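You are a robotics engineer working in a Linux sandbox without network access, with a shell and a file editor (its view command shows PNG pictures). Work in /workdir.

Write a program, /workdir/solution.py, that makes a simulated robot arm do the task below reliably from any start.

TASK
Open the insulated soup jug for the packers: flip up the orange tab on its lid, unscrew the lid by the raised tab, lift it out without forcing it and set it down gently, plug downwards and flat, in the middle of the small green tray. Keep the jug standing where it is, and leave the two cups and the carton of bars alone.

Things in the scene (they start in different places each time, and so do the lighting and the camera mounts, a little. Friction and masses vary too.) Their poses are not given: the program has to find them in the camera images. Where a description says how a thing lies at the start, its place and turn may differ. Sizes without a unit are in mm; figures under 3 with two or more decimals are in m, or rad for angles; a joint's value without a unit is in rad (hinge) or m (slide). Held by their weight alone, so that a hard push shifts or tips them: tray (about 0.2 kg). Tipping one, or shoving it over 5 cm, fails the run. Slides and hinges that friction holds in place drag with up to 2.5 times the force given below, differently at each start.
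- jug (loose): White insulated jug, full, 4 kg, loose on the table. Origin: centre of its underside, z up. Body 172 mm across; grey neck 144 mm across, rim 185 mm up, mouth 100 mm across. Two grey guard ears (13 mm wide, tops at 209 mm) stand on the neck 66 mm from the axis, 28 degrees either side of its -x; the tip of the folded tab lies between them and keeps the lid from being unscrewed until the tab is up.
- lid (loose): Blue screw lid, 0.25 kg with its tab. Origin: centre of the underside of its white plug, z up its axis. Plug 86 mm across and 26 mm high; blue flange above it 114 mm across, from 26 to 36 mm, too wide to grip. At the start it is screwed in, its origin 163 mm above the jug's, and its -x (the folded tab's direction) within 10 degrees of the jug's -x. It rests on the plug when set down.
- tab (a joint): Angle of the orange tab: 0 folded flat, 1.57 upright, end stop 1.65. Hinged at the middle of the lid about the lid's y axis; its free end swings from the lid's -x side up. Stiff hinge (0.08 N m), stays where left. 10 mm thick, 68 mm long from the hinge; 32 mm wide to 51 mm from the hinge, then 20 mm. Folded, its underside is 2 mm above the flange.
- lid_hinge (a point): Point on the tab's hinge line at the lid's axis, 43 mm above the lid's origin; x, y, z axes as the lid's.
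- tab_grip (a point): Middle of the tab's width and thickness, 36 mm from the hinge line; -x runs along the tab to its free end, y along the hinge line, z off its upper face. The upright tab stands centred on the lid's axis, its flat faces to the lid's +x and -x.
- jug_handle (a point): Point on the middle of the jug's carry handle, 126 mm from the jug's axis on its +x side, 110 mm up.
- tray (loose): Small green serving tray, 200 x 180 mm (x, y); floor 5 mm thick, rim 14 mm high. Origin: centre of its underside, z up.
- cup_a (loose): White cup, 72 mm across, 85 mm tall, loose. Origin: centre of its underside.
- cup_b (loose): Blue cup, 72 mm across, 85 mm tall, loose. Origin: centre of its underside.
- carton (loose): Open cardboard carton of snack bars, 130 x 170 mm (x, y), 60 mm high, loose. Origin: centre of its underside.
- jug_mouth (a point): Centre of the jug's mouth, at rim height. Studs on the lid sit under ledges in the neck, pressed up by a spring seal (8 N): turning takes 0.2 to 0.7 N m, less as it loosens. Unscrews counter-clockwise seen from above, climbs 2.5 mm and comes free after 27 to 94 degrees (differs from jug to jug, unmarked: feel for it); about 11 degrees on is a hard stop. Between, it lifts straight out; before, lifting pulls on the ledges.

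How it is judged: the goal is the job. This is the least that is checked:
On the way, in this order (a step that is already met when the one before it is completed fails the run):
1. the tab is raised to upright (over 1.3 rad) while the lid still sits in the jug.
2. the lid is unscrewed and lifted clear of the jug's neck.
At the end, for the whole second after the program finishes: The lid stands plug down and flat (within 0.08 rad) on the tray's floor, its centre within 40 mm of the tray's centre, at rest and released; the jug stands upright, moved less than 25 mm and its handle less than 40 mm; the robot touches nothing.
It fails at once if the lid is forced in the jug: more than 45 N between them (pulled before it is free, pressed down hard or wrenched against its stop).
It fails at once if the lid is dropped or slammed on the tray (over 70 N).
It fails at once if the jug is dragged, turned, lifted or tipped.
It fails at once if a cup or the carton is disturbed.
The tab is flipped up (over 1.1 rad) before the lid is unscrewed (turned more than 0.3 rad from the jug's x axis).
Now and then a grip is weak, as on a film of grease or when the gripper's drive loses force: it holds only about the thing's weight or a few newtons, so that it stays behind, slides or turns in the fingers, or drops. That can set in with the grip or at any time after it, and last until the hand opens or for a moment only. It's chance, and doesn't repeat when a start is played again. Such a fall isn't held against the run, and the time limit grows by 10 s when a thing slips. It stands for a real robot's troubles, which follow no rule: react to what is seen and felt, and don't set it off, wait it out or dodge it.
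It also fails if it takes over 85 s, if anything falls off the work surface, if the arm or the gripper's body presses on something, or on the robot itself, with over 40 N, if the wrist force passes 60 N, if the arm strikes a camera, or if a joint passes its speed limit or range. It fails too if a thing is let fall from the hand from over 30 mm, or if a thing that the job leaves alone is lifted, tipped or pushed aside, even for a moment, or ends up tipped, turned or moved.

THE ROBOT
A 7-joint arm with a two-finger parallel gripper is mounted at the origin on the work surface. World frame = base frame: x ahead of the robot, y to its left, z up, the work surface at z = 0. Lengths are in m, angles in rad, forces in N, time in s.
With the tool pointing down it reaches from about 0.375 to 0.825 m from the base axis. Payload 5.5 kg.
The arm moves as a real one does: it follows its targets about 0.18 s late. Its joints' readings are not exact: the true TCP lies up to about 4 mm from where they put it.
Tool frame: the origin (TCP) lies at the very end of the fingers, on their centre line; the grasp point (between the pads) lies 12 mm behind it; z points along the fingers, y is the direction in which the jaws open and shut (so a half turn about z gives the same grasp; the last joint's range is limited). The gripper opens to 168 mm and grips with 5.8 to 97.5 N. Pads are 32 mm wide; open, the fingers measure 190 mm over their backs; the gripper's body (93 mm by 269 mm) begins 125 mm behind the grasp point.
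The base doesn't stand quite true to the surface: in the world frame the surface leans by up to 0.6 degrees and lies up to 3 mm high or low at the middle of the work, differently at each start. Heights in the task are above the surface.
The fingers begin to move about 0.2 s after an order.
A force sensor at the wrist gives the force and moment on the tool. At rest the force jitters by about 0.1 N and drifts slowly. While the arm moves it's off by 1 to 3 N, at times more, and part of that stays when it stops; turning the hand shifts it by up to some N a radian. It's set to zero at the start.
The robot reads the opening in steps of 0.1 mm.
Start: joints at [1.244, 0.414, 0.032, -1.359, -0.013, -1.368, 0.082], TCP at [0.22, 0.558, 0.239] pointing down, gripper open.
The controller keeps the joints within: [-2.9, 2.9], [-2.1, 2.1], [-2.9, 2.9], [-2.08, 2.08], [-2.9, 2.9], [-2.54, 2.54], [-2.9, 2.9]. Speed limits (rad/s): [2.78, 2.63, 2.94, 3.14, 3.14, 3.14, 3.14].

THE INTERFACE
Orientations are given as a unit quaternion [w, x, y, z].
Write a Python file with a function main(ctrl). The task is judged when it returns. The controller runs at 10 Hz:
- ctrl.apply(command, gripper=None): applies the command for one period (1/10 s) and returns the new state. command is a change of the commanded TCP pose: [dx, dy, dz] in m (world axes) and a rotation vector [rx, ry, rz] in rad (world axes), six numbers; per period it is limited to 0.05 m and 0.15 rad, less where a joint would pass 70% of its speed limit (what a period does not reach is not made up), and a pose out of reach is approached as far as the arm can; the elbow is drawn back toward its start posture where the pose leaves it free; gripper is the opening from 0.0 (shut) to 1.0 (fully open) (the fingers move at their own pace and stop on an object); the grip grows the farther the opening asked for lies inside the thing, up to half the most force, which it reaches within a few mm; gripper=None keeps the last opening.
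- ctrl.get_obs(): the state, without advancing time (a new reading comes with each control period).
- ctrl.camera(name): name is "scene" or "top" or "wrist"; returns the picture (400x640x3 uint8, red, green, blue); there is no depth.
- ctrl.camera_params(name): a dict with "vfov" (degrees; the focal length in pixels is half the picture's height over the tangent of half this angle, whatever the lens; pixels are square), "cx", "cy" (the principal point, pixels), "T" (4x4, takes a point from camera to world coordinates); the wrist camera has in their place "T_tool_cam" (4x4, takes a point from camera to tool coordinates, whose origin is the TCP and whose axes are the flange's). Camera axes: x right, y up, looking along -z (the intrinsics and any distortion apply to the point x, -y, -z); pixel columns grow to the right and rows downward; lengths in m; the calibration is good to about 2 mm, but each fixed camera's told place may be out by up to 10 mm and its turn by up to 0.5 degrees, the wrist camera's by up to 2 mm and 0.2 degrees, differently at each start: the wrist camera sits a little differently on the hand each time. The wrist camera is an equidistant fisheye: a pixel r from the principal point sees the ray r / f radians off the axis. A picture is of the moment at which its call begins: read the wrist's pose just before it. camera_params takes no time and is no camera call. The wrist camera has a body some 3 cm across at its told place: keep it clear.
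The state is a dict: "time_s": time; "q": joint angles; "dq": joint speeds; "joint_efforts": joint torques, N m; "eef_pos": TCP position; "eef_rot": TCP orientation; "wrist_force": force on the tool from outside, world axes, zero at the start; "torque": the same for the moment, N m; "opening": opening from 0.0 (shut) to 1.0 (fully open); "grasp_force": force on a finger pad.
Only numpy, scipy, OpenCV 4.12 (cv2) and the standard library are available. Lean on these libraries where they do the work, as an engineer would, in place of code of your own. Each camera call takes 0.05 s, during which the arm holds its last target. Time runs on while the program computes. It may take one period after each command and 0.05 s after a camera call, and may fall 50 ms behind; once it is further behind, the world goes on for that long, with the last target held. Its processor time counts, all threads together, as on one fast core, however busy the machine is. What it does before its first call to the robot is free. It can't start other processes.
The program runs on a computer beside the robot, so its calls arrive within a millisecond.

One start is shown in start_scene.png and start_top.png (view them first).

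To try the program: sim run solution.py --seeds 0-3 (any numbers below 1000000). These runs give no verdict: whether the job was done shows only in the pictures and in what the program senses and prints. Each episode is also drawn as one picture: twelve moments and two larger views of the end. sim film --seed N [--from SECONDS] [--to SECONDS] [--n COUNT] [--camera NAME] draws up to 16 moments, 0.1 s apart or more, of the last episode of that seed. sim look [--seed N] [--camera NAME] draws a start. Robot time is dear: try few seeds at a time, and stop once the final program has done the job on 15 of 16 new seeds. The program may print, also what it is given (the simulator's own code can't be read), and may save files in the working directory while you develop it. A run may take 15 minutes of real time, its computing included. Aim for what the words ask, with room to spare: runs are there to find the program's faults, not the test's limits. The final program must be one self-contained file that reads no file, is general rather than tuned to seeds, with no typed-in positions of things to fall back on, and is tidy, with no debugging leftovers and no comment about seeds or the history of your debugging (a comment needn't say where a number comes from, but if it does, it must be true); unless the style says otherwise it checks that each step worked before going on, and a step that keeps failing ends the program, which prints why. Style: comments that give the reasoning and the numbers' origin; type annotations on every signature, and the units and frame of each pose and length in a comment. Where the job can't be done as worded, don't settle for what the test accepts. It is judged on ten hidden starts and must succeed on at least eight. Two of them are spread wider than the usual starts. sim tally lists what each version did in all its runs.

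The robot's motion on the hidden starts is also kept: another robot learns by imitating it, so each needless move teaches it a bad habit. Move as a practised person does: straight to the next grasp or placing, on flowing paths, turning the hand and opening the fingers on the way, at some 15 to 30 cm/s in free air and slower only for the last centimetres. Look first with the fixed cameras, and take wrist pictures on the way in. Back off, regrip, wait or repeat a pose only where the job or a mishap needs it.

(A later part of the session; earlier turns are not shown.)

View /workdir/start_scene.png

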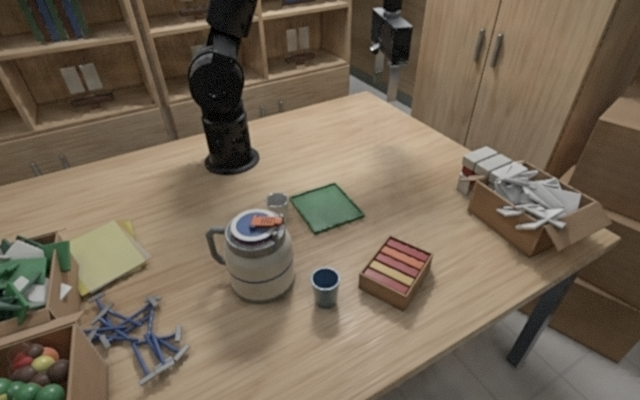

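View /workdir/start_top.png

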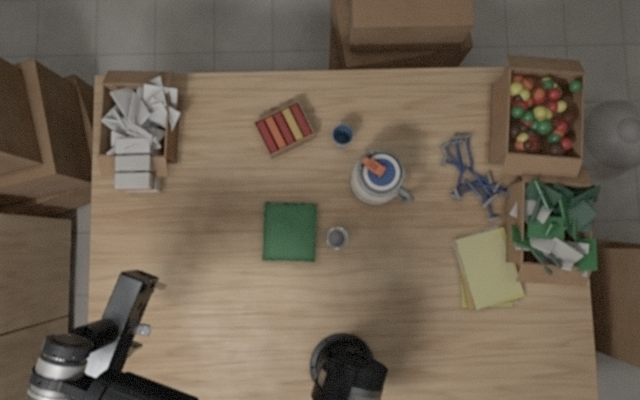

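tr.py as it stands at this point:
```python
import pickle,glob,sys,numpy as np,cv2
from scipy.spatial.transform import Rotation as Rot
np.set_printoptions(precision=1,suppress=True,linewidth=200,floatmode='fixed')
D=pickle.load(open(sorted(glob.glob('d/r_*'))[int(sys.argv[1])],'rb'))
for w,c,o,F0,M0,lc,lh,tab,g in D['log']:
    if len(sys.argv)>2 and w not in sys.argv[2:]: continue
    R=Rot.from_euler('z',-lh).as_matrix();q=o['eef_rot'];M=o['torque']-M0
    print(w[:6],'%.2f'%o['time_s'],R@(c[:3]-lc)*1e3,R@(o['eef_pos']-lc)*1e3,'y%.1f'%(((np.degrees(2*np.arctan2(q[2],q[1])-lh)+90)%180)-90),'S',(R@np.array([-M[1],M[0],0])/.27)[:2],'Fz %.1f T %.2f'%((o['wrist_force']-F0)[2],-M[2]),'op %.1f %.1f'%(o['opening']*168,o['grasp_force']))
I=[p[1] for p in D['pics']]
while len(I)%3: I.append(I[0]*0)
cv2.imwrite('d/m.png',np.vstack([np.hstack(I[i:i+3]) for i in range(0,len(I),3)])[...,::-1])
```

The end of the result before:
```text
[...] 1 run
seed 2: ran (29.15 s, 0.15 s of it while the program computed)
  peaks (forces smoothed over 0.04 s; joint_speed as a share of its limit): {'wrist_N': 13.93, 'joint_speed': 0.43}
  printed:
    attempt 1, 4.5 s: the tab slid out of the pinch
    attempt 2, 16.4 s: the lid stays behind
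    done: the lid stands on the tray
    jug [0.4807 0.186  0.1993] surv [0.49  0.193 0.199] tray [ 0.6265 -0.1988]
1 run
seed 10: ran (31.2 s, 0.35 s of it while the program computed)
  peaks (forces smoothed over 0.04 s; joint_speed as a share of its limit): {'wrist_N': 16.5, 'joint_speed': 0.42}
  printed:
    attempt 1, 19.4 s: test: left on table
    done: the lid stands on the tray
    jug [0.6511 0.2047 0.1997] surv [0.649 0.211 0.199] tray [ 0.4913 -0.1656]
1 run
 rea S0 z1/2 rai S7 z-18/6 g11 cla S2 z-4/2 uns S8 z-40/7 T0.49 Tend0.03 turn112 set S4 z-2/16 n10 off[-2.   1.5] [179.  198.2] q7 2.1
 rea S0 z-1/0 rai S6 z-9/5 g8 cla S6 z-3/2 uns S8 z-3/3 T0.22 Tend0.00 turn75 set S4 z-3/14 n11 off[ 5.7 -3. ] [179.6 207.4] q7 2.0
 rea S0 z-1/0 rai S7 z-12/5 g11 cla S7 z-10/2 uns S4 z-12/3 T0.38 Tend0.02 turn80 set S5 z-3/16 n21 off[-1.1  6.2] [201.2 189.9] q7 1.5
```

```bash
cd /workdir; python3 tr.py -3 raise_tab clamp unscrew | cut -c1-130 | sed -n 10,125p; python3 tr.py -1 unscrew | cut -c1-130|head -20;  python3 tr.py -3 x
```

View /workdir/d/m.png

```text
raise_ 6.06 [24.4  0.1 26.0] [28.9 -0.2 15.2] y-0.0 S [0.6 4.4] Fz -7.3 T 0.10 op 32.0 9.8
raise_ 6.16 [20.0  0.3 31.2] [26.9 -0.2 21.3] y-0.1 S [-2.1  3.5] Fz -7.5 T 0.00 op 31.9 8.5
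raise_ 6.26 [14.7  0.5 35.8] [24.3 -0.2 27.2] y-0.2 S [-1.5  3.1] Fz -6.5 T -0.03 op 31.9 8.2
raise_ 6.36 [ 8.9  0.6 39.5] [20.3 -0.3 32.8] y-0.2 S [ 0.2 -0.1] Fz -0.1 T -0.00 op 33.3 0.0
raise_ 9.61 [31.1 -0.0  3.9] [30.9  0.1  5.6] y0.0 S [-0.0 -0.0] Fz 0.2 T -0.00 op 42.1 0.0
raise_ 9.71 [31.1 -0.0  3.9] [30.9  0.1  5.0] y-0.0 S [-0.1 -0.0] Fz 0.5 T 0.00 op 42.1 0.0
raise_ 9.81 [31.1 -0.0  3.9] [30.9  0.1  4.8] y-0.0 S [ 0.0 -0.0] Fz 0.1 T 0.00 op 33.7 0.0
raise_ 9.91 [31.1 -0.0  3.9] [30.9 -0.1  4.6] y-0.0 S [ 1.0 -0.1] Fz 2.0 T 0.07 op 32.0 8.5
raise_ 10.01 [30.9 -0.0  4.7] [30.9 -0.1  4.6] y-0.1 S [1.1 0.1] Fz 2.0 T 0.07 op 32.0 11.7
raise_ 10.11 [30.3 -0.0  6.8] [30.6  0.1  4.6] y-0.0 S [ 2.9 -1.0] Fz 3.1 T 0.01 op 32.0 11.4
raise_ 10.21 [29.1 -0.0  9.9] [29.5  0.5  4.5] y0.0 S [ 2.4 -1.1] Fz 4.3 T -0.02 op 32.0 11.9
raise_ 10.31 [27.3 -0.1 13.8] [28.7  0.2  5.0] y-0.0 S [4.8 3.9] Fz -4.7 T 0.14 op 32.0 12.6
raise_ 10.41 [24.5  0.1 18.0] [27.5 -0.1  7.8] y-0.1 S [-0.8  5.6] Fz -12.2 T 0.21 op 32.0 13.0
raise_ 10.51 [21.0  0.3 22.4] [26.0 -0.4 11.4] y-0.2 S [-2.9  6.0] Fz -15.3 T 0.20 op 32.0 13.2
raise_ 10.61 [16.6  0.5 26.4] [23.6 -0.3 15.5] y-0.3 S [-0.5  5.7] Fz -15.5 T 0.20 op 32.0 12.8
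raise_ 10.71 [11.7  0.8 30.0] [20.3 -0.2 19.6] y-0.3 S [0.5 5.3] Fz -15.4 T 0.18 op 32.0 12.4
raise_ 10.81 [ 6.5  1.0 32.8] [16.3 -0.1 23.5] y-0.3 S [1.9 4.7] Fz -15.6 T 0.16 op 32.0 11.8
raise_ 10.91 [ 1.4  1.2 34.9] [11.6 -0.0 27.2] y-0.3 S [2.3 4.6] Fz -16.0 T 0.11 op 32.0 11.3
raise_ 11.01 [-3.1  1.3 36.3] [ 6.2  0.2 30.8] y-0.2 S [2.6 3.4] Fz -17.4 T 0.09 op 32.0 10.9
raise_ 11.11 [-6.7  1.5 37.1] [ 1.0  0.4 33.8] y-0.1 S [3.6 1.8] Fz -17.7 T 0.06 op 32.0 10.9
raise_ 11.21 [-9.1  1.6 37.5] [-3.5  0.7 35.8] y-0.0 S [4.6 0.5] Fz -17.3 T 0.06 op 32.0 11.1
raise_ 11.31 [-10.0   1.6  37.6] [-6.8  0.9 37.0] y-0.0 S [ 5.4 -0.6] Fz -17.4 T 0.05 op 32.0 11.4
clamp 13.21 [ 0.0  0.0 18.0] [-2.4 -0.6 21.9] y-88.2 S [ 0.1 -0.1] Fz 0.6 T 0.01 op 93.8 0.0
clamp 13.31 [ 0.0  0.0 18.0] [-2.0  0.5 21.9] y-89.2 S [ 0.0 -0.0] Fz -0.1 T -0.00 op 93.8 0.0
clamp 13.41 [ 0.0  0.0 18.0] [-2.2  1.7 21.3] y-89.7 S [-0.1  0.1] Fz -0.1 T 0.02 op 80.1 0.0
clamp 13.51 [ 0.0  0.0 18.0] [-2.0  1.3 19.6] y-89.8 S [0.0 0.1] Fz 0.2 T 0.00 op 59.2 0.0
clamp 13.61 [ 0.0  0.0 18.0] [-1.3  0.4 18.0] y-89.9 S [ 0.0 -0.0] Fz -0.4 T 0.00 op 37.4 0.0
clamp 13.71 [ 0.0  0.0 18.0] [-0.8 -0.0 17.2] y-90.0 S [-2.5 -0.1] Fz 2.1 T 0.03 op 15.5 1.4
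clamp 13.81 [ 0.0  0.0 18.0] [-0.8 -0.1 17.4] y90.0 S [-1.6 -0.2] Fz -4.3 T 0.03 op 9.8 48.6
unscre 13.91 [-0.0 -0.0 17.9] [-0.8 -0.1 17.6] y-89.9 S [-2.2  0.9] Fz -8.8 T 0.09 op 9.8 48.6
unscre 14.01 [-0.1  0.0 17.7] [-0.6 -0.2 17.7] y-88.4 S [-0.9  0.5] Fz -10.9 T 0.42 op 9.9 48.5
unscre 14.11 [-0.1  0.0 17.5] [-0.4 -0.4 17.7] y-86.1 S [-0.1 -0.1] Fz -9.7 T 0.42 op 9.9 48.6
unscre 14.21 [-0.1  0.0 17.3] [-0.3 -0.4 17.6] y-83.3 S [-0.3 -0.6] Fz -7.7 T 0.39 op 9.9 48.6
unscre 14.31 [-0.2  0.0 17.2] [-0.3 -0.4 17.6] y-80.4 S [-0.4 -0.8] Fz -6.6 T 0.35 op 9.9 48.6
unscre 14.41 [-0.2 -0.0 17.0] [-0.2 -0.3 17.6] y-77.4 S [-0.5 -0.8] Fz -5.3 T 0.32 op 9.8 48.6
unscre 14.51 [-0.2 -0.0 16.9] [-0.1 -0.3 17.5] y-74.4 S [-0.2 -0.8] Fz -5.0 T 0.30 op 9.8 48.6
unscre 14.61 [-0.2 -0.1 16.8] [-0.1 -0.2 17.4] y-71.4 S [-0.2 -1.0] Fz -3.8 T 0.27 op 9.8 48.6
unscre 14.71 [-0.2 -0.1 16.8] [-0.1 -0.2 17.4] y-68.4 S [-0.1 -1.0] Fz -3.1 T 0.26 op 9.8 48.6
unscre 14.81 [-0.2 -0.1 16.7] [-0.0 -0.2 17.4] y-65.4 S [ 0.0 -1.2] Fz -2.3 T 0.23 op 9.8 48.6
unscre 14.91 [-0.2 -0.2 16.7] [ 0.0  0.1 17.5] y-62.3 S [-0.0  0.1] Fz 0.2 T -0.01 op 15.1 0.0
clamp 18.06 [-0.0 -0.0 18.0] [ 0.2 -0.2 19.7] y-89.9 S [-0.0 -0.1] Fz 1.2 T -0.00 op 39.9 0.0
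clamp 18.16 [-0.0 -0.0 18.0] [ 0.1 -0.3 19.0] y-90.0 S [-0.0 -0.1] Fz 1.4 T -0.01 op 39.9 0.0
clamp 18.26 [-0.0 -0.0 18.0] [ 0.0 -0.4 18.9] y-90.0 S [-0.0 -0.0] Fz 0.1 T 0.01 op 26.5 0.0
clamp 18.36 [-0.0 -0.0 18.0] [ 0.1 -0.3 18.8] y90.0 S [-0.3  0.6] Fz 0.8 T -0.13 op 9.8 48.6
unscre 18.46 [-0.0  0.0 18.4] [ 0.1 -0.3 18.7] y90.0 S [-1.2  0.3] Fz 1.5 T -0.01 op 9.8 48.7
unscre 18.56 [-0.0  0.0 18.8] [ 0.1 -0.3 18.7] y90.0 S [-1.3  0.3] Fz 1.0 T -0.01 op 9.8 48.7
unscre 18.66 [-0.1  0.0 19.2] [ 0.1 -0.3 18.7] y90.0 S [-1.2  0.3] Fz 1.3 T 0.01 op 9.8 48.7
unscre 18.76 [-0.1  0.0 19.6] [ 0.1 -0.3 18.7] y90.0 S [-1.2  0.2] Fz 1.2 T -0.00 op 9.8 48.7
unscre 18.86 [-0.2  0.0 20.0] [ 0.1 -0.3 18.7] y90.0 S [-1.2  0.3] Fz 1.3 T -0.01 op 9.8 48.7
unscre 18.96 [-0.2  0.1 20.4] [ 0.1 -0.3 18.7] y90.0 S [-1.2  0.3] Fz 1.1 T -0.01 op 9.8 48.7
unscre 19.06 [-0.2  0.1 20.8] [ 0.3 -0.3 18.8] y90.0 S [-5.1 -0.0] Fz -2.0 T 0.01 op 9.8 48.7
unscre 19.16 [-0.4  0.1 21.2] [ 0.5 -0.3 19.2] y90.0 S [-7.1  0.2] Fz -10.6 T 0.02 op 9.8 48.7
unscre 19.26 [-0.6  0.1 21.1] [ 0.5 -0.3 19.3] y-90.0 S [-6.5 -1.2] Fz -13.1 T 0.04 op 9.8 48.7
unscre 19.36 [-0.8  0.0 21.0] [ 0.7 -0.2 19.2] y-89.2 S [-5.1  0.4] Fz -10.0 T 0.29 op 9.9 48.7
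unscre 19.46 [-0.9  0.0 20.9] [ 1.0 -0.2 19.0] y-87.8 S [-1.1 -0.3] Fz -6.6 T 0.34 op 9.9 48.7
unscre 19.56 [-1.0  0.0 20.9] [ 0.9 -0.4 19.4] y-86.2 S [0.7 0.6] Fz -18.2 T 0.49 op 9.9 48.7
unscre 19.66 [-1.0  0.1 20.6] [ 0.4 -0.6 19.8] y-84.4 S [-0.3  1.0] Fz -35.8 T -0.06 op 9.8 48.7
unscre 19.76 [-1.0  0.1 20.2] [ 0.0 -0.5 20.1] y-82.7 S [-0.0  0.2] Fz -38.3 T 0.02 op 9.8 48.7
unscre 19.86 [-1.0  0.1 19.8] [ 0.0  0.0 20.1] y-81.0 S [-0.0  0.9] Fz -39.9 T -0.01 op 9.8 48.7
unscre 19.96 [-1.0  0.1 19.4] [ 0.1  0.6 20.1] y-79.3 S [-0.3  0.4] Fz -39.3 T 0.00 op 9.8 48.7
unscre 20.06 [-1.0  0.1 19.0] [ 0.2  1.0 20.0] y-77.6 S [-0.5  1.2] Fz -38.3 T 0.04 op 9.8 48.7
unscre 20.16 [-1.0  0.2 18.6] [ 0.0  0.9 19.9] y-76.0 S [0.6 1.6] Fz -34.4 T 0.10 op 9.8 48.7
unscre 20.26 [-1.0  0.2 18.2] [-0.5  0.4 19.8] y-74.3 S [0.9 1.4] Fz -30.4 T 0.17 op 9.8 48.7
unscre 20.36 [-0.9  0.3 17.8] [-0.8  0.1 19.7] y-72.6 S [1.1 1.5] Fz -25.2 T 0.23 op 9.8 48.7
unscre 20.46 [-0.9  0.3 17.4] [-1.1 -0.1 19.5] y-70.9 S [1.2 1.5] Fz -19.7 T 0.35 op 9.8 48.7
unscre 20.56 [-0.9  0.3 17.1] [-1.4 -0.3 19.3] y-69.2 S [1.1 1.3] Fz -12.9 T 0.41 op 9.9 48.7
unscre 20.66 [-0.8  0.4 16.9] [-1.6 -0.5 19.1] y-67.4 S [0.5 0.9] Fz -7.0 T 0.34 op 9.8 48.7
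unscre 20.76 [-0.8  0.4 16.9] [-1.7 -0.6 18.9] y-65.7 S [-0.1  0.3] Fz -2.1 T 0.23 op 9.8 48.7
unscre 20.86 [-0.8  0.4 17.3] [-1.7 -0.6 18.7] y-64.1 S [-0.7  0.2] Fz 0.5 T 0.17 op 9.8 48.7
unscre 20.96 [-0.9  0.4 17.7] [-1.6 -0.5 18.7] y-63.3 S [-0.2  0.3] Fz 1.7 T 0.15 op 9.8 48.7
unscre 21.06 [-0.9  0.4 18.1] [-1.6 -0.5 18.7] y-62.9 S [-0.1  0.3] Fz 2.2 T 0.16 op 9.8 48.7
unscre 21.16 [-0.9  0.4 18.5] [-1.6 -0.5 18.7] y-62.8 S [-0.1  0.3] Fz 1.9 T 0.16 op 9.8 48.7
unscre 21.26 [-0.9  0.5 18.9] [-1.7 -0.4 18.7] y-62.7 S [ 2.0 -2.7] Fz 1.3 T 0.08 op 9.8 48.7
unscre 21.36 [-0.8  0.4 19.3] [-1.8  0.1 18.8] y-62.8 S [ 0.0 -3.7] Fz -0.2 T 0.00 op 9.8 48.7
unscre 21.46 [-0.8  0.3 19.7] [-1.7  0.3 19.2] y-62.8 S [-3.8 -4.5] Fz -12.5 T -0.00 op 9.8 48.7
unscre 21.56 [-0.9  0.1 19.6] [-1.5  0.4 19.5] y-62.7 S [-5.2 -4.3] Fz -20.3 T 0.07 op 9.8 48.7
unscre 21.66 [-1.1 -0.0 19.3] [-0.9  0.8 19.5] y-61.9 S [-1.5 -3.4] Fz -19.6 T 0.23 op 9.8 48.7
unscre 21.76 [-1.1 -0.1 19.0] [-0.5  1.3 19.5] y-60.6 S [-1.6 -1.5] Fz -19.4 T 0.31 op 9.9 48.7
unscre 21.86 [-1.2 -0.2 18.6] [-0.1  1.2 19.5] y-59.0 S [-2.4  2.0] Fz -19.6 T 0.31 op 9.8 48.7
unscre 21.96 [-1.2 -0.1 18.3] [ 0.4  0.2 19.4] y-57.3 S [-2.7  3.1] Fz -16.9 T 0.30 op 9.8 48.7
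unscre 22.06 [-1.3  0.0 18.1] [ 0.5 -0.5 19.3] y-55.5 S [0.4 1.5] Fz -13.7 T 0.44 op 9.9 48.7
unscre 22.16 [-1.3  0.0 17.9] [ 0.2 -0.7 19.2] y-53.8 S [ 1.3 -0.5] Fz -12.2 T 0.43 op 9.9 48.7
unscre 22.26 [-1.3  0.0 17.8] [-0.4 -0.7 19.2] y-52.1 S [ 1.6 -1.0] Fz -11.1 T 0.42 op 9.9 48.7
unscre 22.36 [-1.2  0.0 17.7] [-0.9 -0.6 19.2] y-50.4 S [ 1.6 -0.4] Fz -10.4 T 0.39 op 9.9 48.7
unscre 22.46 [-1.2 -0.0 17.6] [-1.3 -0.5 19.1] y-48.7 S [1.6 0.7] Fz -7.0 T 0.33 op 9.8 48.7
unscre 22.56 [-1.1  0.0 17.6] [-1.8 -0.6 18.7] y-47.0 S [1.4 0.6] Fz 3.0 T 0.17 op 9.8 48.7
unscre 22.66 [-1.1  0.0 18.0] [-1.8 -0.7 18.2] y-45.4 S [0.7 0.2] Fz 6.3 T 0.14 op 9.8 48.7
unscre 22.76 [-1.1  0.0 18.4] [-1.7 -0.6 18.0] y-44.6 S [0.5 0.0] Fz 6.4 T 0.14 op 9.8 48.7
unscre 22.86 [-1.1  0.0 18.8] [-1.7 -0.6 18.0] y-44.2 S [0.5 0.0] Fz 6.5 T 0.15 op 9.8 48.7
unscre 22.96 [-1.0  0.0 19.2] [-1.7 -0.6 18.0] y-44.0 S [0.5 0.0] Fz 6.5 T 0.14 op 9.8 48.7
unscre 23.06 [-1.0  0.0 19.6] [-1.8 -0.5 18.0] y-44.0 S [ 2.5 -2.4] Fz 6.3 T 0.08 op 9.8 48.7
unscre 23.16 [-0.9 -0.0 20.0] [-1.9 -0.2 18.1] y-43.9 S [ 3.4 -4.4] Fz 5.8 T 0.00 op 9.8 48.7
unscre 23.26 [-0.8 -0.2 20.4] [-2.0 -0.1 18.3] y-43.9 S [ 4.3 -1.9] Fz 4.6 T -0.01 op 9.8 48.7
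unscre 23.36 [-0.7 -0.2 20.8] [-2.0 -0.1 18.9] y-44.0 S [ 2.9 -1.1] Fz -0.9 T -0.05 op 9.8 48.7
unscre 23.46 [-0.6 -0.3 21.2] [-1.8 -0.1 19.5] y-44.1 S [-2.3 -2.5] Fz -17.8 T -0.07 op 9.8 48.7
unscre 23.56 [-0.7 -0.3 20.9] [-1.4  0.3 19.9] y-44.0 S [-4.5 -1.3] Fz -27.4 T 0.11 op 9.8 48.7
unscre 23.66 [-0.8 -0.4 20.5] [-0.3  0.4 20.0] y-43.2 S [-0.5 -1.7] Fz -29.8 T 0.10 op 9.8 48.7
unscre 23.76 [-0.9 -0.4 20.1] [-0.0  0.6 19.9] y-41.9 S [-0.7 -0.4] Fz -29.1 T 0.26 op 9.8 48.7
unscre 23.86 [-0.9 -0.4 19.7] [ 0.1  0.5 19.9] y-40.3 S [-2.2  1.0] Fz -28.8 T 0.24 op 9.8 48.7
unscre 23.96 [-0.9 -0.4 19.3] [ 0.8 -0.6 19.8] y-38.5 S [-3.4  1.3] Fz -25.2 T 0.19 op 9.8 48.7
unscre 24.06 [-1.0 -0.4 18.9] [ 1.0 -1.3 19.9] y-36.8 S [-0.3  0.3] Fz -28.2 T 0.24 op 9.8 48.7
unscre 24.16 [-1.1 -0.4 18.5] [ 0.6 -1.5 20.0] y-35.1 S [ 0.7 -0.0] Fz -33.2 T 0.10 op 9.8 48.7
unscre 24.26 [-1.0 -0.4 18.1] [ 0.0 -1.1 20.0] y-33.4 S [ 1.4 -0.2] Fz -28.3 T 0.15 op 9.8 48.7
unscre 24.36 [-1.0 -0.4 17.7] [-0.7 -0.9 19.8] y-31.8 S [1.7 0.1] Fz -23.0 T 0.28 op 9.8 48.7
unscre 24.46 [-0.9 -0.4 17.3] [-1.1 -0.8 19.6] y-30.1 S [2.5 1.3] Fz -15.3 T 0.30 op 9.8 48.7
unscre 24.56 [-0.9 -0.3 17.1] [-1.1 -0.6 19.5] y-28.4 S [4.5 2.3] Fz -5.3 T 0.24 op 9.8 48.7
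unscre 24.66 [-0.7 -0.2 17.2] [-1.2 -1.0 19.4] y-26.6 S [5.1 1.7] Fz 0.9 T 0.18 op 9.8 48.7
unscre 24.76 [-0.6 -0.2 17.6] [-1.2 -1.2 19.2] y-25.0 S [4.4 1.2] Fz 4.0 T 0.14 op 9.8 48.7
unscre 24.86 [-0.4 -0.2 18.0] [-1.2 -1.2 19.0] y-24.2 S [3.3 0.7] Fz 4.6 T 0.15 op 9.8 48.7
unscre 24.96 [-0.3 -0.1 18.4] [-1.2 -1.2 19.0] y-23.8 S [3.2 0.7] Fz 4.4 T 0.15 op 9.8 48.7
unscre 25.06 [-0.2 -0.1 18.8] [-1.3 -1.0 19.1] y-23.7 S [ 6.4 -2.0] Fz 4.1 T 0.09 op 9.8 48.7
unscre 25.16 [-0.1 -0.2 19.2] [-1.2 -0.8 19.1] y-23.6 S [ 6.2 -4.9] Fz 2.5 T -0.01 op 9.8 48.7
unscre 25.26 [ 0.1 -0.3 19.6] [-1.1 -0.6 19.2] y-23.6 S [ 4.0 -5.4] Fz 3.4 T -0.04 op 9.8 48.7
unscre 25.36 [ 0.2 -0.5 20.0] [-0.9 -0.4 19.3] y-23.6 S [ 2.7 -5.4] Fz 3.4 T -0.04 op 9.8 48.7
unscre 25.46 [ 0.3 -0.6 20.4] [-0.9 -0.4 19.5] y-23.6 S [ 3.2 -1.8] Fz 1.1 T -0.04 op 9.8 48.7
unscre 25.56 [ 0.4 -0.7 20.8] [-0.9 -0.4 20.2] y-23.7 S [ 0.3 -1.5] Fz -11.6 T -0.06 op 9.8 48.7
unscre 8.46 [ 0.1 -0.1 17.8] [ 0.4  0.0 17.7] y-89.9 S [ 2.8 -2.2] Fz -12.1 T 0.05 op 9.9 48.3
unscre 8.56 [ 0.1 -0.1 17.5] [ 0.2  0.2 17.7] y-88.5 S [ 1.3 -0.5] Fz -11.2 T 0.38 op 9.9 48.5
unscre 8.66 [ 0.2 -0.1 17.3] [ 0.1  0.5 17.6] y-86.0 S [0.5 0.6] Fz -9.0 T 0.36 op 9.9 48.5
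unscre 8.76 [ 0.2 -0.1 17.1] [ 0.1  0.6 17.6] y-83.2 S [0.5 1.4] Fz -7.3 T 0.32 op 9.9 48.5
unscre 8.86 [ 0.2 -0.1 17.0] [ 0.4  0.4 17.6] y-80.3 S [0.8 0.4] Fz -8.0 T 0.35 op 9.9 48.5
unscre 8.96 [ 0.2 -0.1 16.8] [ 0.3  0.3 17.5] y-77.4 S [0.8 0.6] Fz -6.3 T 0.31 op 9.9 48.5
unscre 9.06 [ 0.3 -0.1 16.7] [ 0.3  0.3 17.4] y-74.4 S [0.6 0.7] Fz -5.8 T 0.27 op 9.9 48.5
unscre 9.16 [ 0.3 -0.0 16.6] [ 0.3  0.2 17.4] y-71.4 S [0.5 0.8] Fz -4.4 T 0.26 op 9.8 48.5
unscre 9.26 [ 0.3 -0.0 16.5] [ 0.3  0.2 17.4] y-68.4 S [0.6 1.0] Fz -3.7 T 0.23 op 9.8 48.5
unscre 9.36 [ 0.3  0.0 16.4] [ 0.4  0.1 17.3] y-65.4 S [0.5 0.5] Fz -4.3 T 0.24 op 9.8 48.5
unscre 9.46 [ 0.3  0.0 16.4] [ 0.3  0.2 17.3] y-62.4 S [0.3 0.7] Fz -3.7 T 0.24 op 9.8 48.5
unscre 9.56 [ 0.3  0.1 16.3] [ 0.3  0.1 17.3] y-59.4 S [0.3 0.8] Fz -3.4 T 0.24 op 9.8 48.5
unscre 9.66 [ 0.3  0.1 16.3] [ 0.4  0.1 17.3] y-56.4 S [0.2 0.8] Fz -2.2 T 0.22 op 9.8 48.5
unscre 9.76 [ 0.3  0.1 16.3] [ 0.4  0.1 17.3] y-53.4 S [0.4 0.5] Fz -1.9 T 0.20 op 9.8 48.5
unscre 9.86 [ 0.4  0.1 16.2] [ 0.4  0.1 17.2] y-50.4 S [0.3 0.7] Fz -1.9 T 0.23 op 9.8 48.5
unscre 9.96 [ 0.4  0.1 16.2] [ 0.4  0.2 17.2] y-47.4 S [0.3 0.8] Fz -1.9 T 0.20 op 9.8 48.5
unscre 10.06 [ 0.4  0.2 16.2] [ 0.4  0.2 17.2] y-44.4 S [0.3 0.8] Fz -2.1 T 0.22 op 9.8 48.5
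unscre 10.16 [ 0.4  0.2 16.2] [ 0.4  0.2 17.2] y-41.4 S [0.2 1.0] Fz -1.4 T 0.19 op 9.8 48.5
unscre 10.26 [ 0.4  0.2 16.2] [ 0.3  0.2 17.3] y-38.4 S [-0.2  0.9] Fz 0.6 T 0.12 op 9.8 48.5
unscre 10.36 [ 0.4  0.2 16.3] [ 0.4  0.0 17.5] y-35.4 S [-0.2  0.7] Fz 1.3 T 0.12 op 9.8 48.5
```

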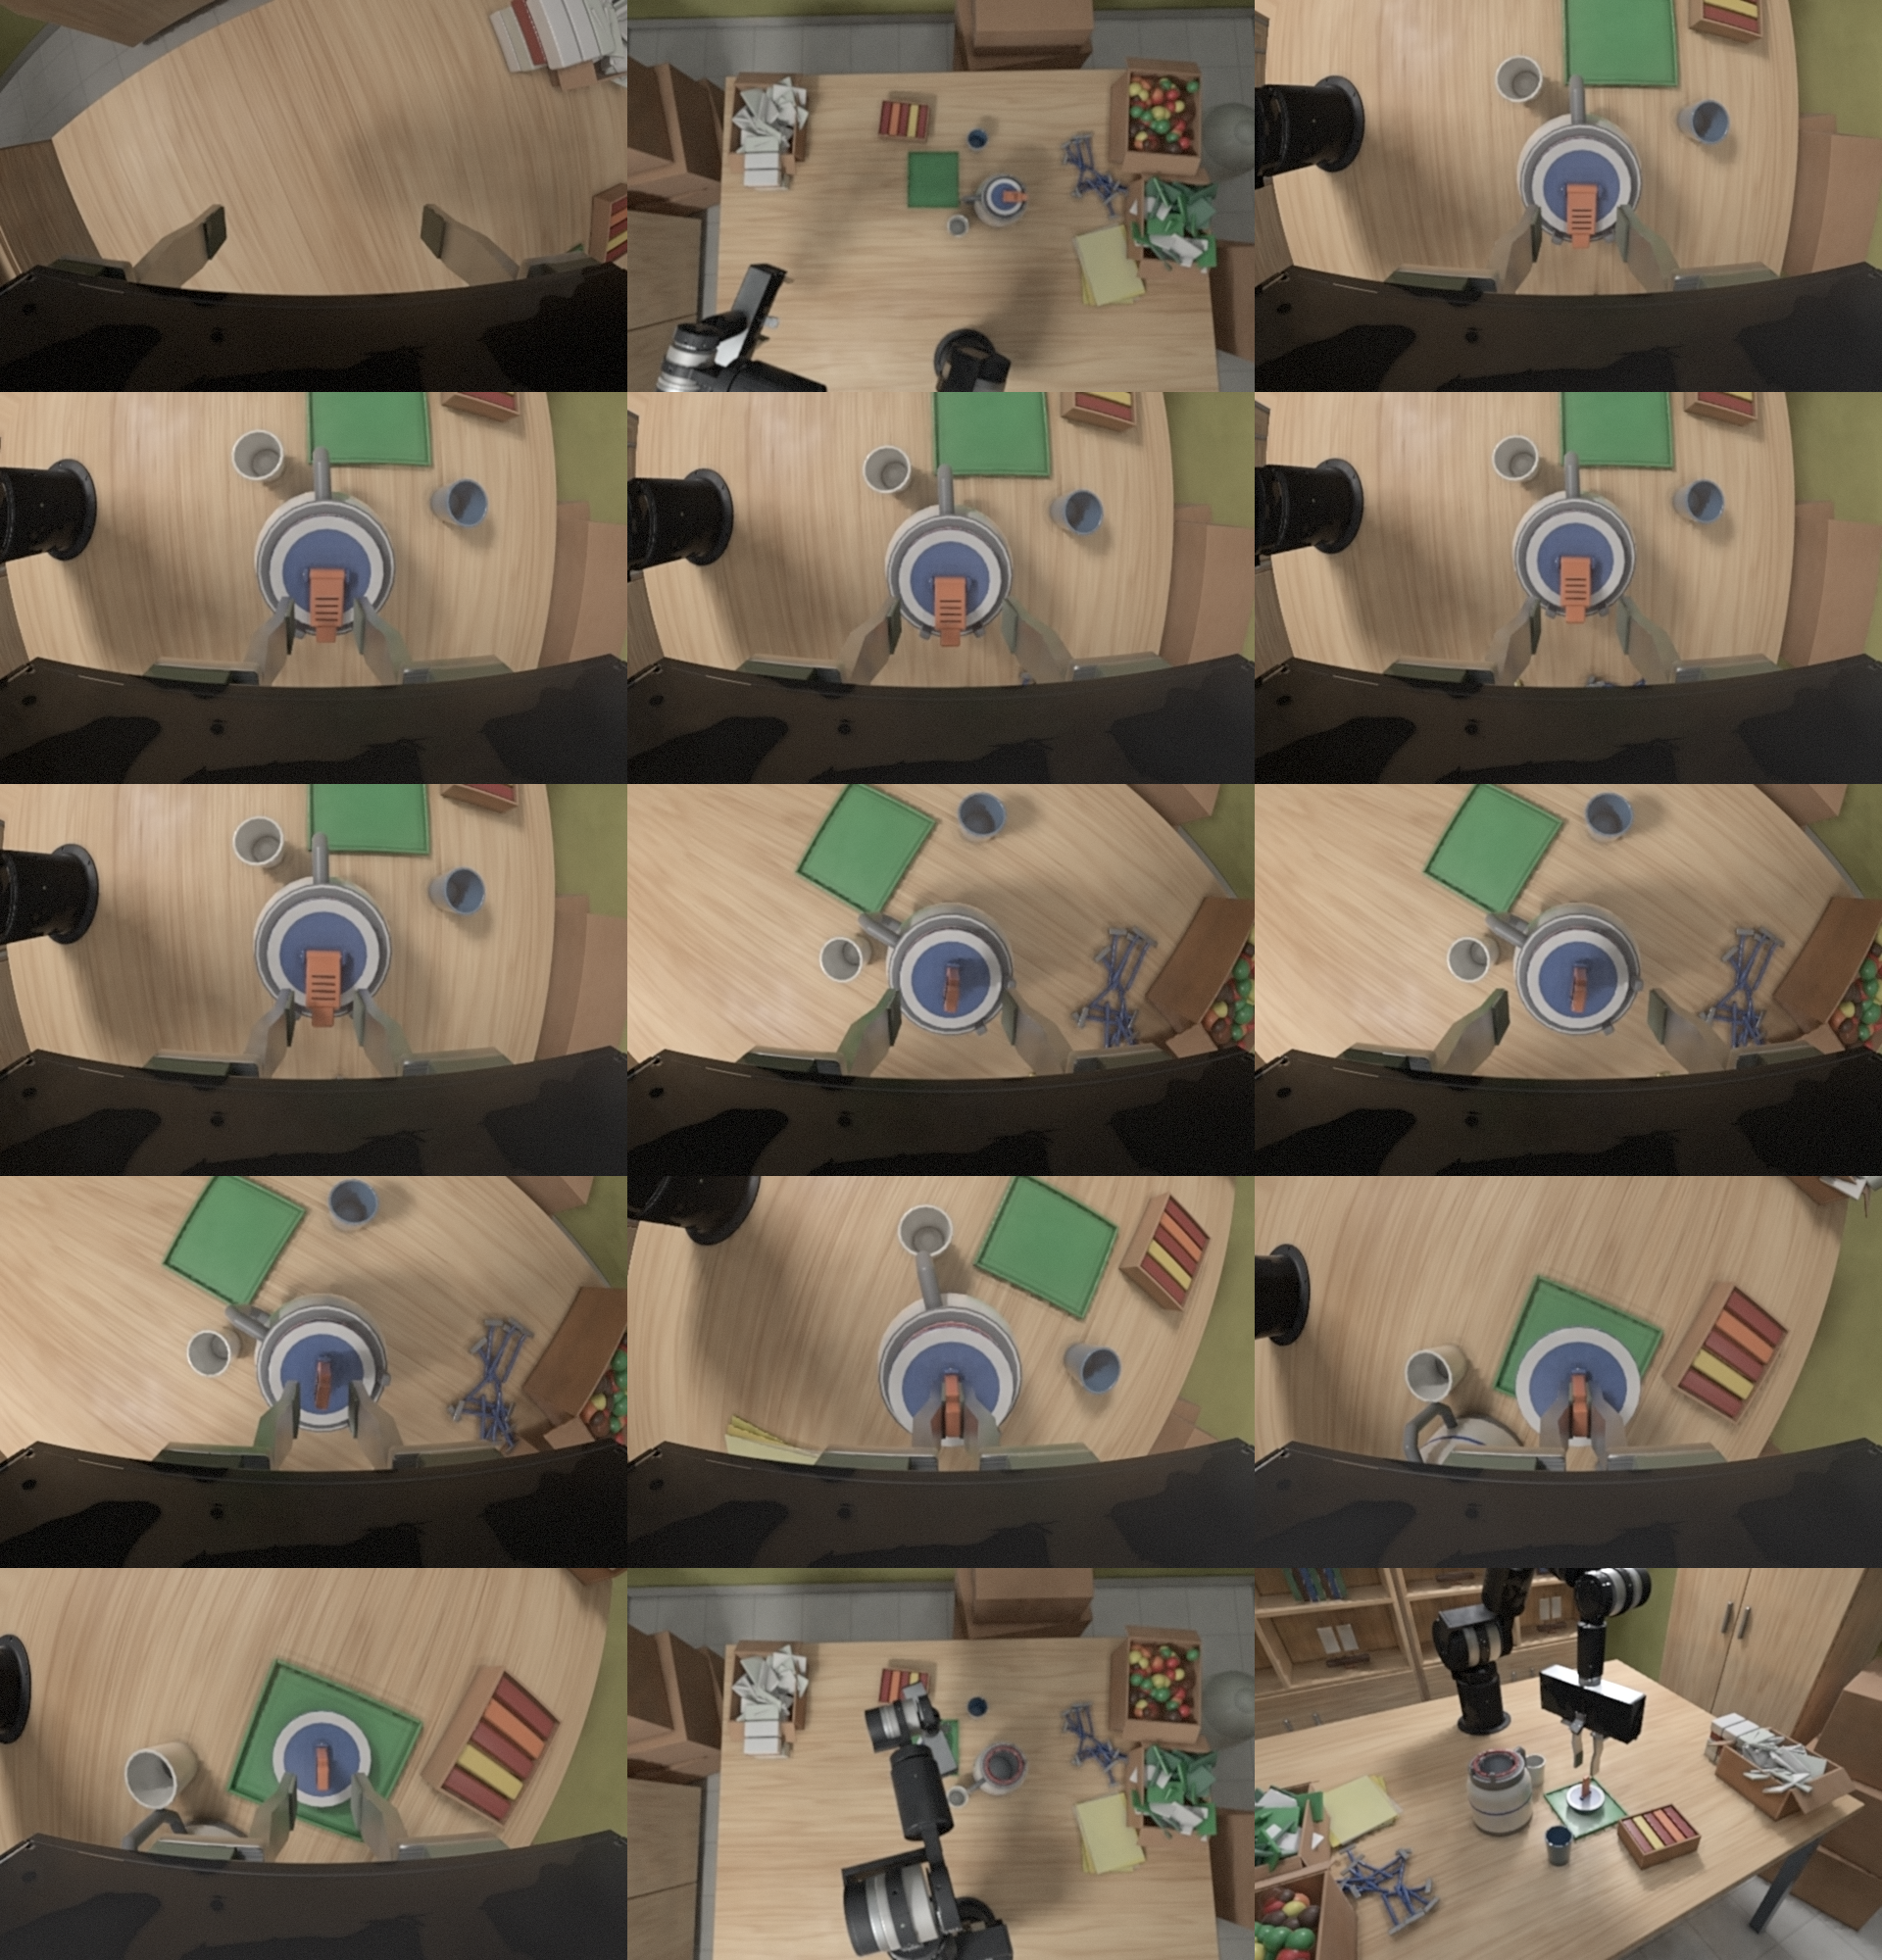

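```bash
cd /workdir; cat > t9.py <<'E'
import pickle,glob,numpy as np
np.set_printoptions(precision=2,suppress=True,linewidth=220)
for f in sorted(glob.glob('d/r_*')):
    L=pickle.load(open(f,'rb'))['log'];i=[k for k,l in enumerate(L) if l[0]=='unscrew'][0];P=[]
    for l in L[i-1:]:
        if l[0] not in('unscrew','clamp'):break
        P.append(l)
    z=np.array([l[2]['eef_pos'][2] for l in P])*1e3;F=np.array([l[2]['wrist_force'][2]-l[3][2] for l in P]);c=np.array([l[1][2] for l in P])*1e3
    n=np.argmax(z-z[0]>.7) or len(z)
    print('u',(z+F/20-z[0]-F[0]/20)[:n]);print('F',F[:n].round(1));print('off',(z-c)[max(n-8,0):n-3].mean().round(2))
E
python3 t9.py
```

```text
u [-0.   -0.04 -0.02 -0.05 -0.    0.11  0.39  0.74]
F [-0.6 -5.7 -5.  -5.6 -4.7 -3.  -0.4  2.4]
off -0.17
u [-0.   -0.    0.01 -0.03 -0.03  0.01  0.24  0.55  0.73]
F [-1.5 -1.6  0.5 -0.3 -1.4 -0.8  0.9  3.2  2.9]
off 0.38
u [ 0.   -0.01  0.03 -0.01  0.05  0.02 -0.01 -0.02 -0.04 -0.02 -0.06 -0.06 -0.03 -0.01 -0.01 -0.03 -0.02 -0.02  0.04  0.2   0.44  0.66  0.87  1.11]
F [-4.9 -5.4 -3.1 -4.1 -3.1 -3.8 -3.1 -3.1 -3.2 -2.9 -3.4 -2.5 -1.7 -1.3 -1.5 -1.8 -1.8 -1.6 -0.7  0.7  1.7  1.7  2.5  3.3]
off 0.71
u [-0.   -0.   -0.04 -0.04 -0.03 -0.05  0.02 -0.03 -0.04 -0.06 -0.05 -0.07 -0.06 -0.05 -0.08  0.01  0.21  0.47  0.62  0.82]
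F [-1.  -0.4 -0.6 -0.9 -1.3 -1.9 -1.1 -1.4 -1.7 -2.1 -2.  -2.7 -1.8 -1.5 -2.  -0.6  1.5  3.2  2.8  2.5]
off 0.5
u [ 0.   -0.02  0.02 -0.03 -0.04 -0.03 -0.01 -0.01 -0.03 -0.04 -0.04 -0.02  0.19  0.44  0.66  0.88]
F [-4.9 -5.8 -4.6 -4.5 -4.3 -3.7 -3.  -3.3 -2.2 -2.2 -1.9 -1.7  1.3  2.4  2.8  3.1]
off 0.63
u [ 0.   -0.02 -0.04 -0.05 -0.02  0.01 -0.04 -0.03 -0.1  -0.04 -0.01 -0.06 -0.08 -0.07 -0.01 -0.09 -0.04 -0.05 -0.03 -0.07 -0.06 -0.08 -0.07 -0.01  0.13  0.39  0.62]
F [ 1.6  1.4  0.2 -1.4 -1.6 -1.6 -2.1 -1.7 -3.  -1.9 -1.8 -2.2 -2.4 -2.2 -1.1 -2.5 -1.1 -1.  -1.  -2.2 -1.3 -1.8 -1.7 -0.6  0.2  1.8  2.9]
off 0.36
u [ 0.   -0.01 -0.01 -0.02  0.01  0.13  0.07  0.04  0.03  0.06  0.13  0.36  0.56  0.77  0.93  1.14]
F [ -6.3  -9.8 -10.3  -9.3  -7.3  -4.5  -4.3  -3.6  -3.1  -2.   -0.8   1.6   2.4   3.3   2.8   2.7]
off 0.65
u [ 0.   -0.01 -0.02 -0.01 -0.01 -0.05 -0.08 -0.06 -0.03 -0.04 -0.07 -0.08 -0.09 -0.04  0.17  0.42  0.61  0.74]
F [ 0.4  0.6  0.7  0.2 -1.3 -1.8 -2.3 -2.  -1.6 -2.  -1.9 -2.1 -2.2 -1.5  0.9  2.2  2.7  2.1]
off 0.46
u [-0.   -0.04 -0.07 -0.04 -0.    0.    0.08 -0.03 -0.01  0.    0.03  0.32]
F [ -4.3  -8.8 -10.9  -9.7  -7.7  -6.6  -5.3  -5.   -3.8  -3.1  -2.3   0.2]
off 0.47
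u [ 0.   -0.01 -0.    0.03 -0.01 -0.06 -0.07 -0.01  0.03 -0.05 -0.07 -0.05 -0.03 -0.03 -0.07 -0.06 -0.06 -0.02  0.17  0.45  0.62  0.82  0.98]
F [-3.4 -3.3 -2.7 -2.  -3.1 -3.5 -3.4 -2.  -1.5 -2.4 -2.5 -2.  -1.8 -1.9 -2.  -1.7 -1.9 -1.5  0.3  3.1  3.2  3.2  2.9]
off 0.68
u [ 0.   -0.04  0.02  0.08  0.15  0.1   0.06  0.04  0.08  0.11  0.04  0.03  0.02  0.07  0.1   0.06  0.04  0.03  0.08  0.26  0.5   0.73  0.95  1.11  1.31]
F [ -9.6 -12.1 -11.2  -9.   -7.3  -8.   -6.3  -5.8  -4.4  -3.7  -4.3  -3.7  -3.4  -2.2  -1.9  -1.9  -1.9  -2.1  -1.4   0.6   1.3   1.6   2.6   2.8   2.9]
off 1.15
```

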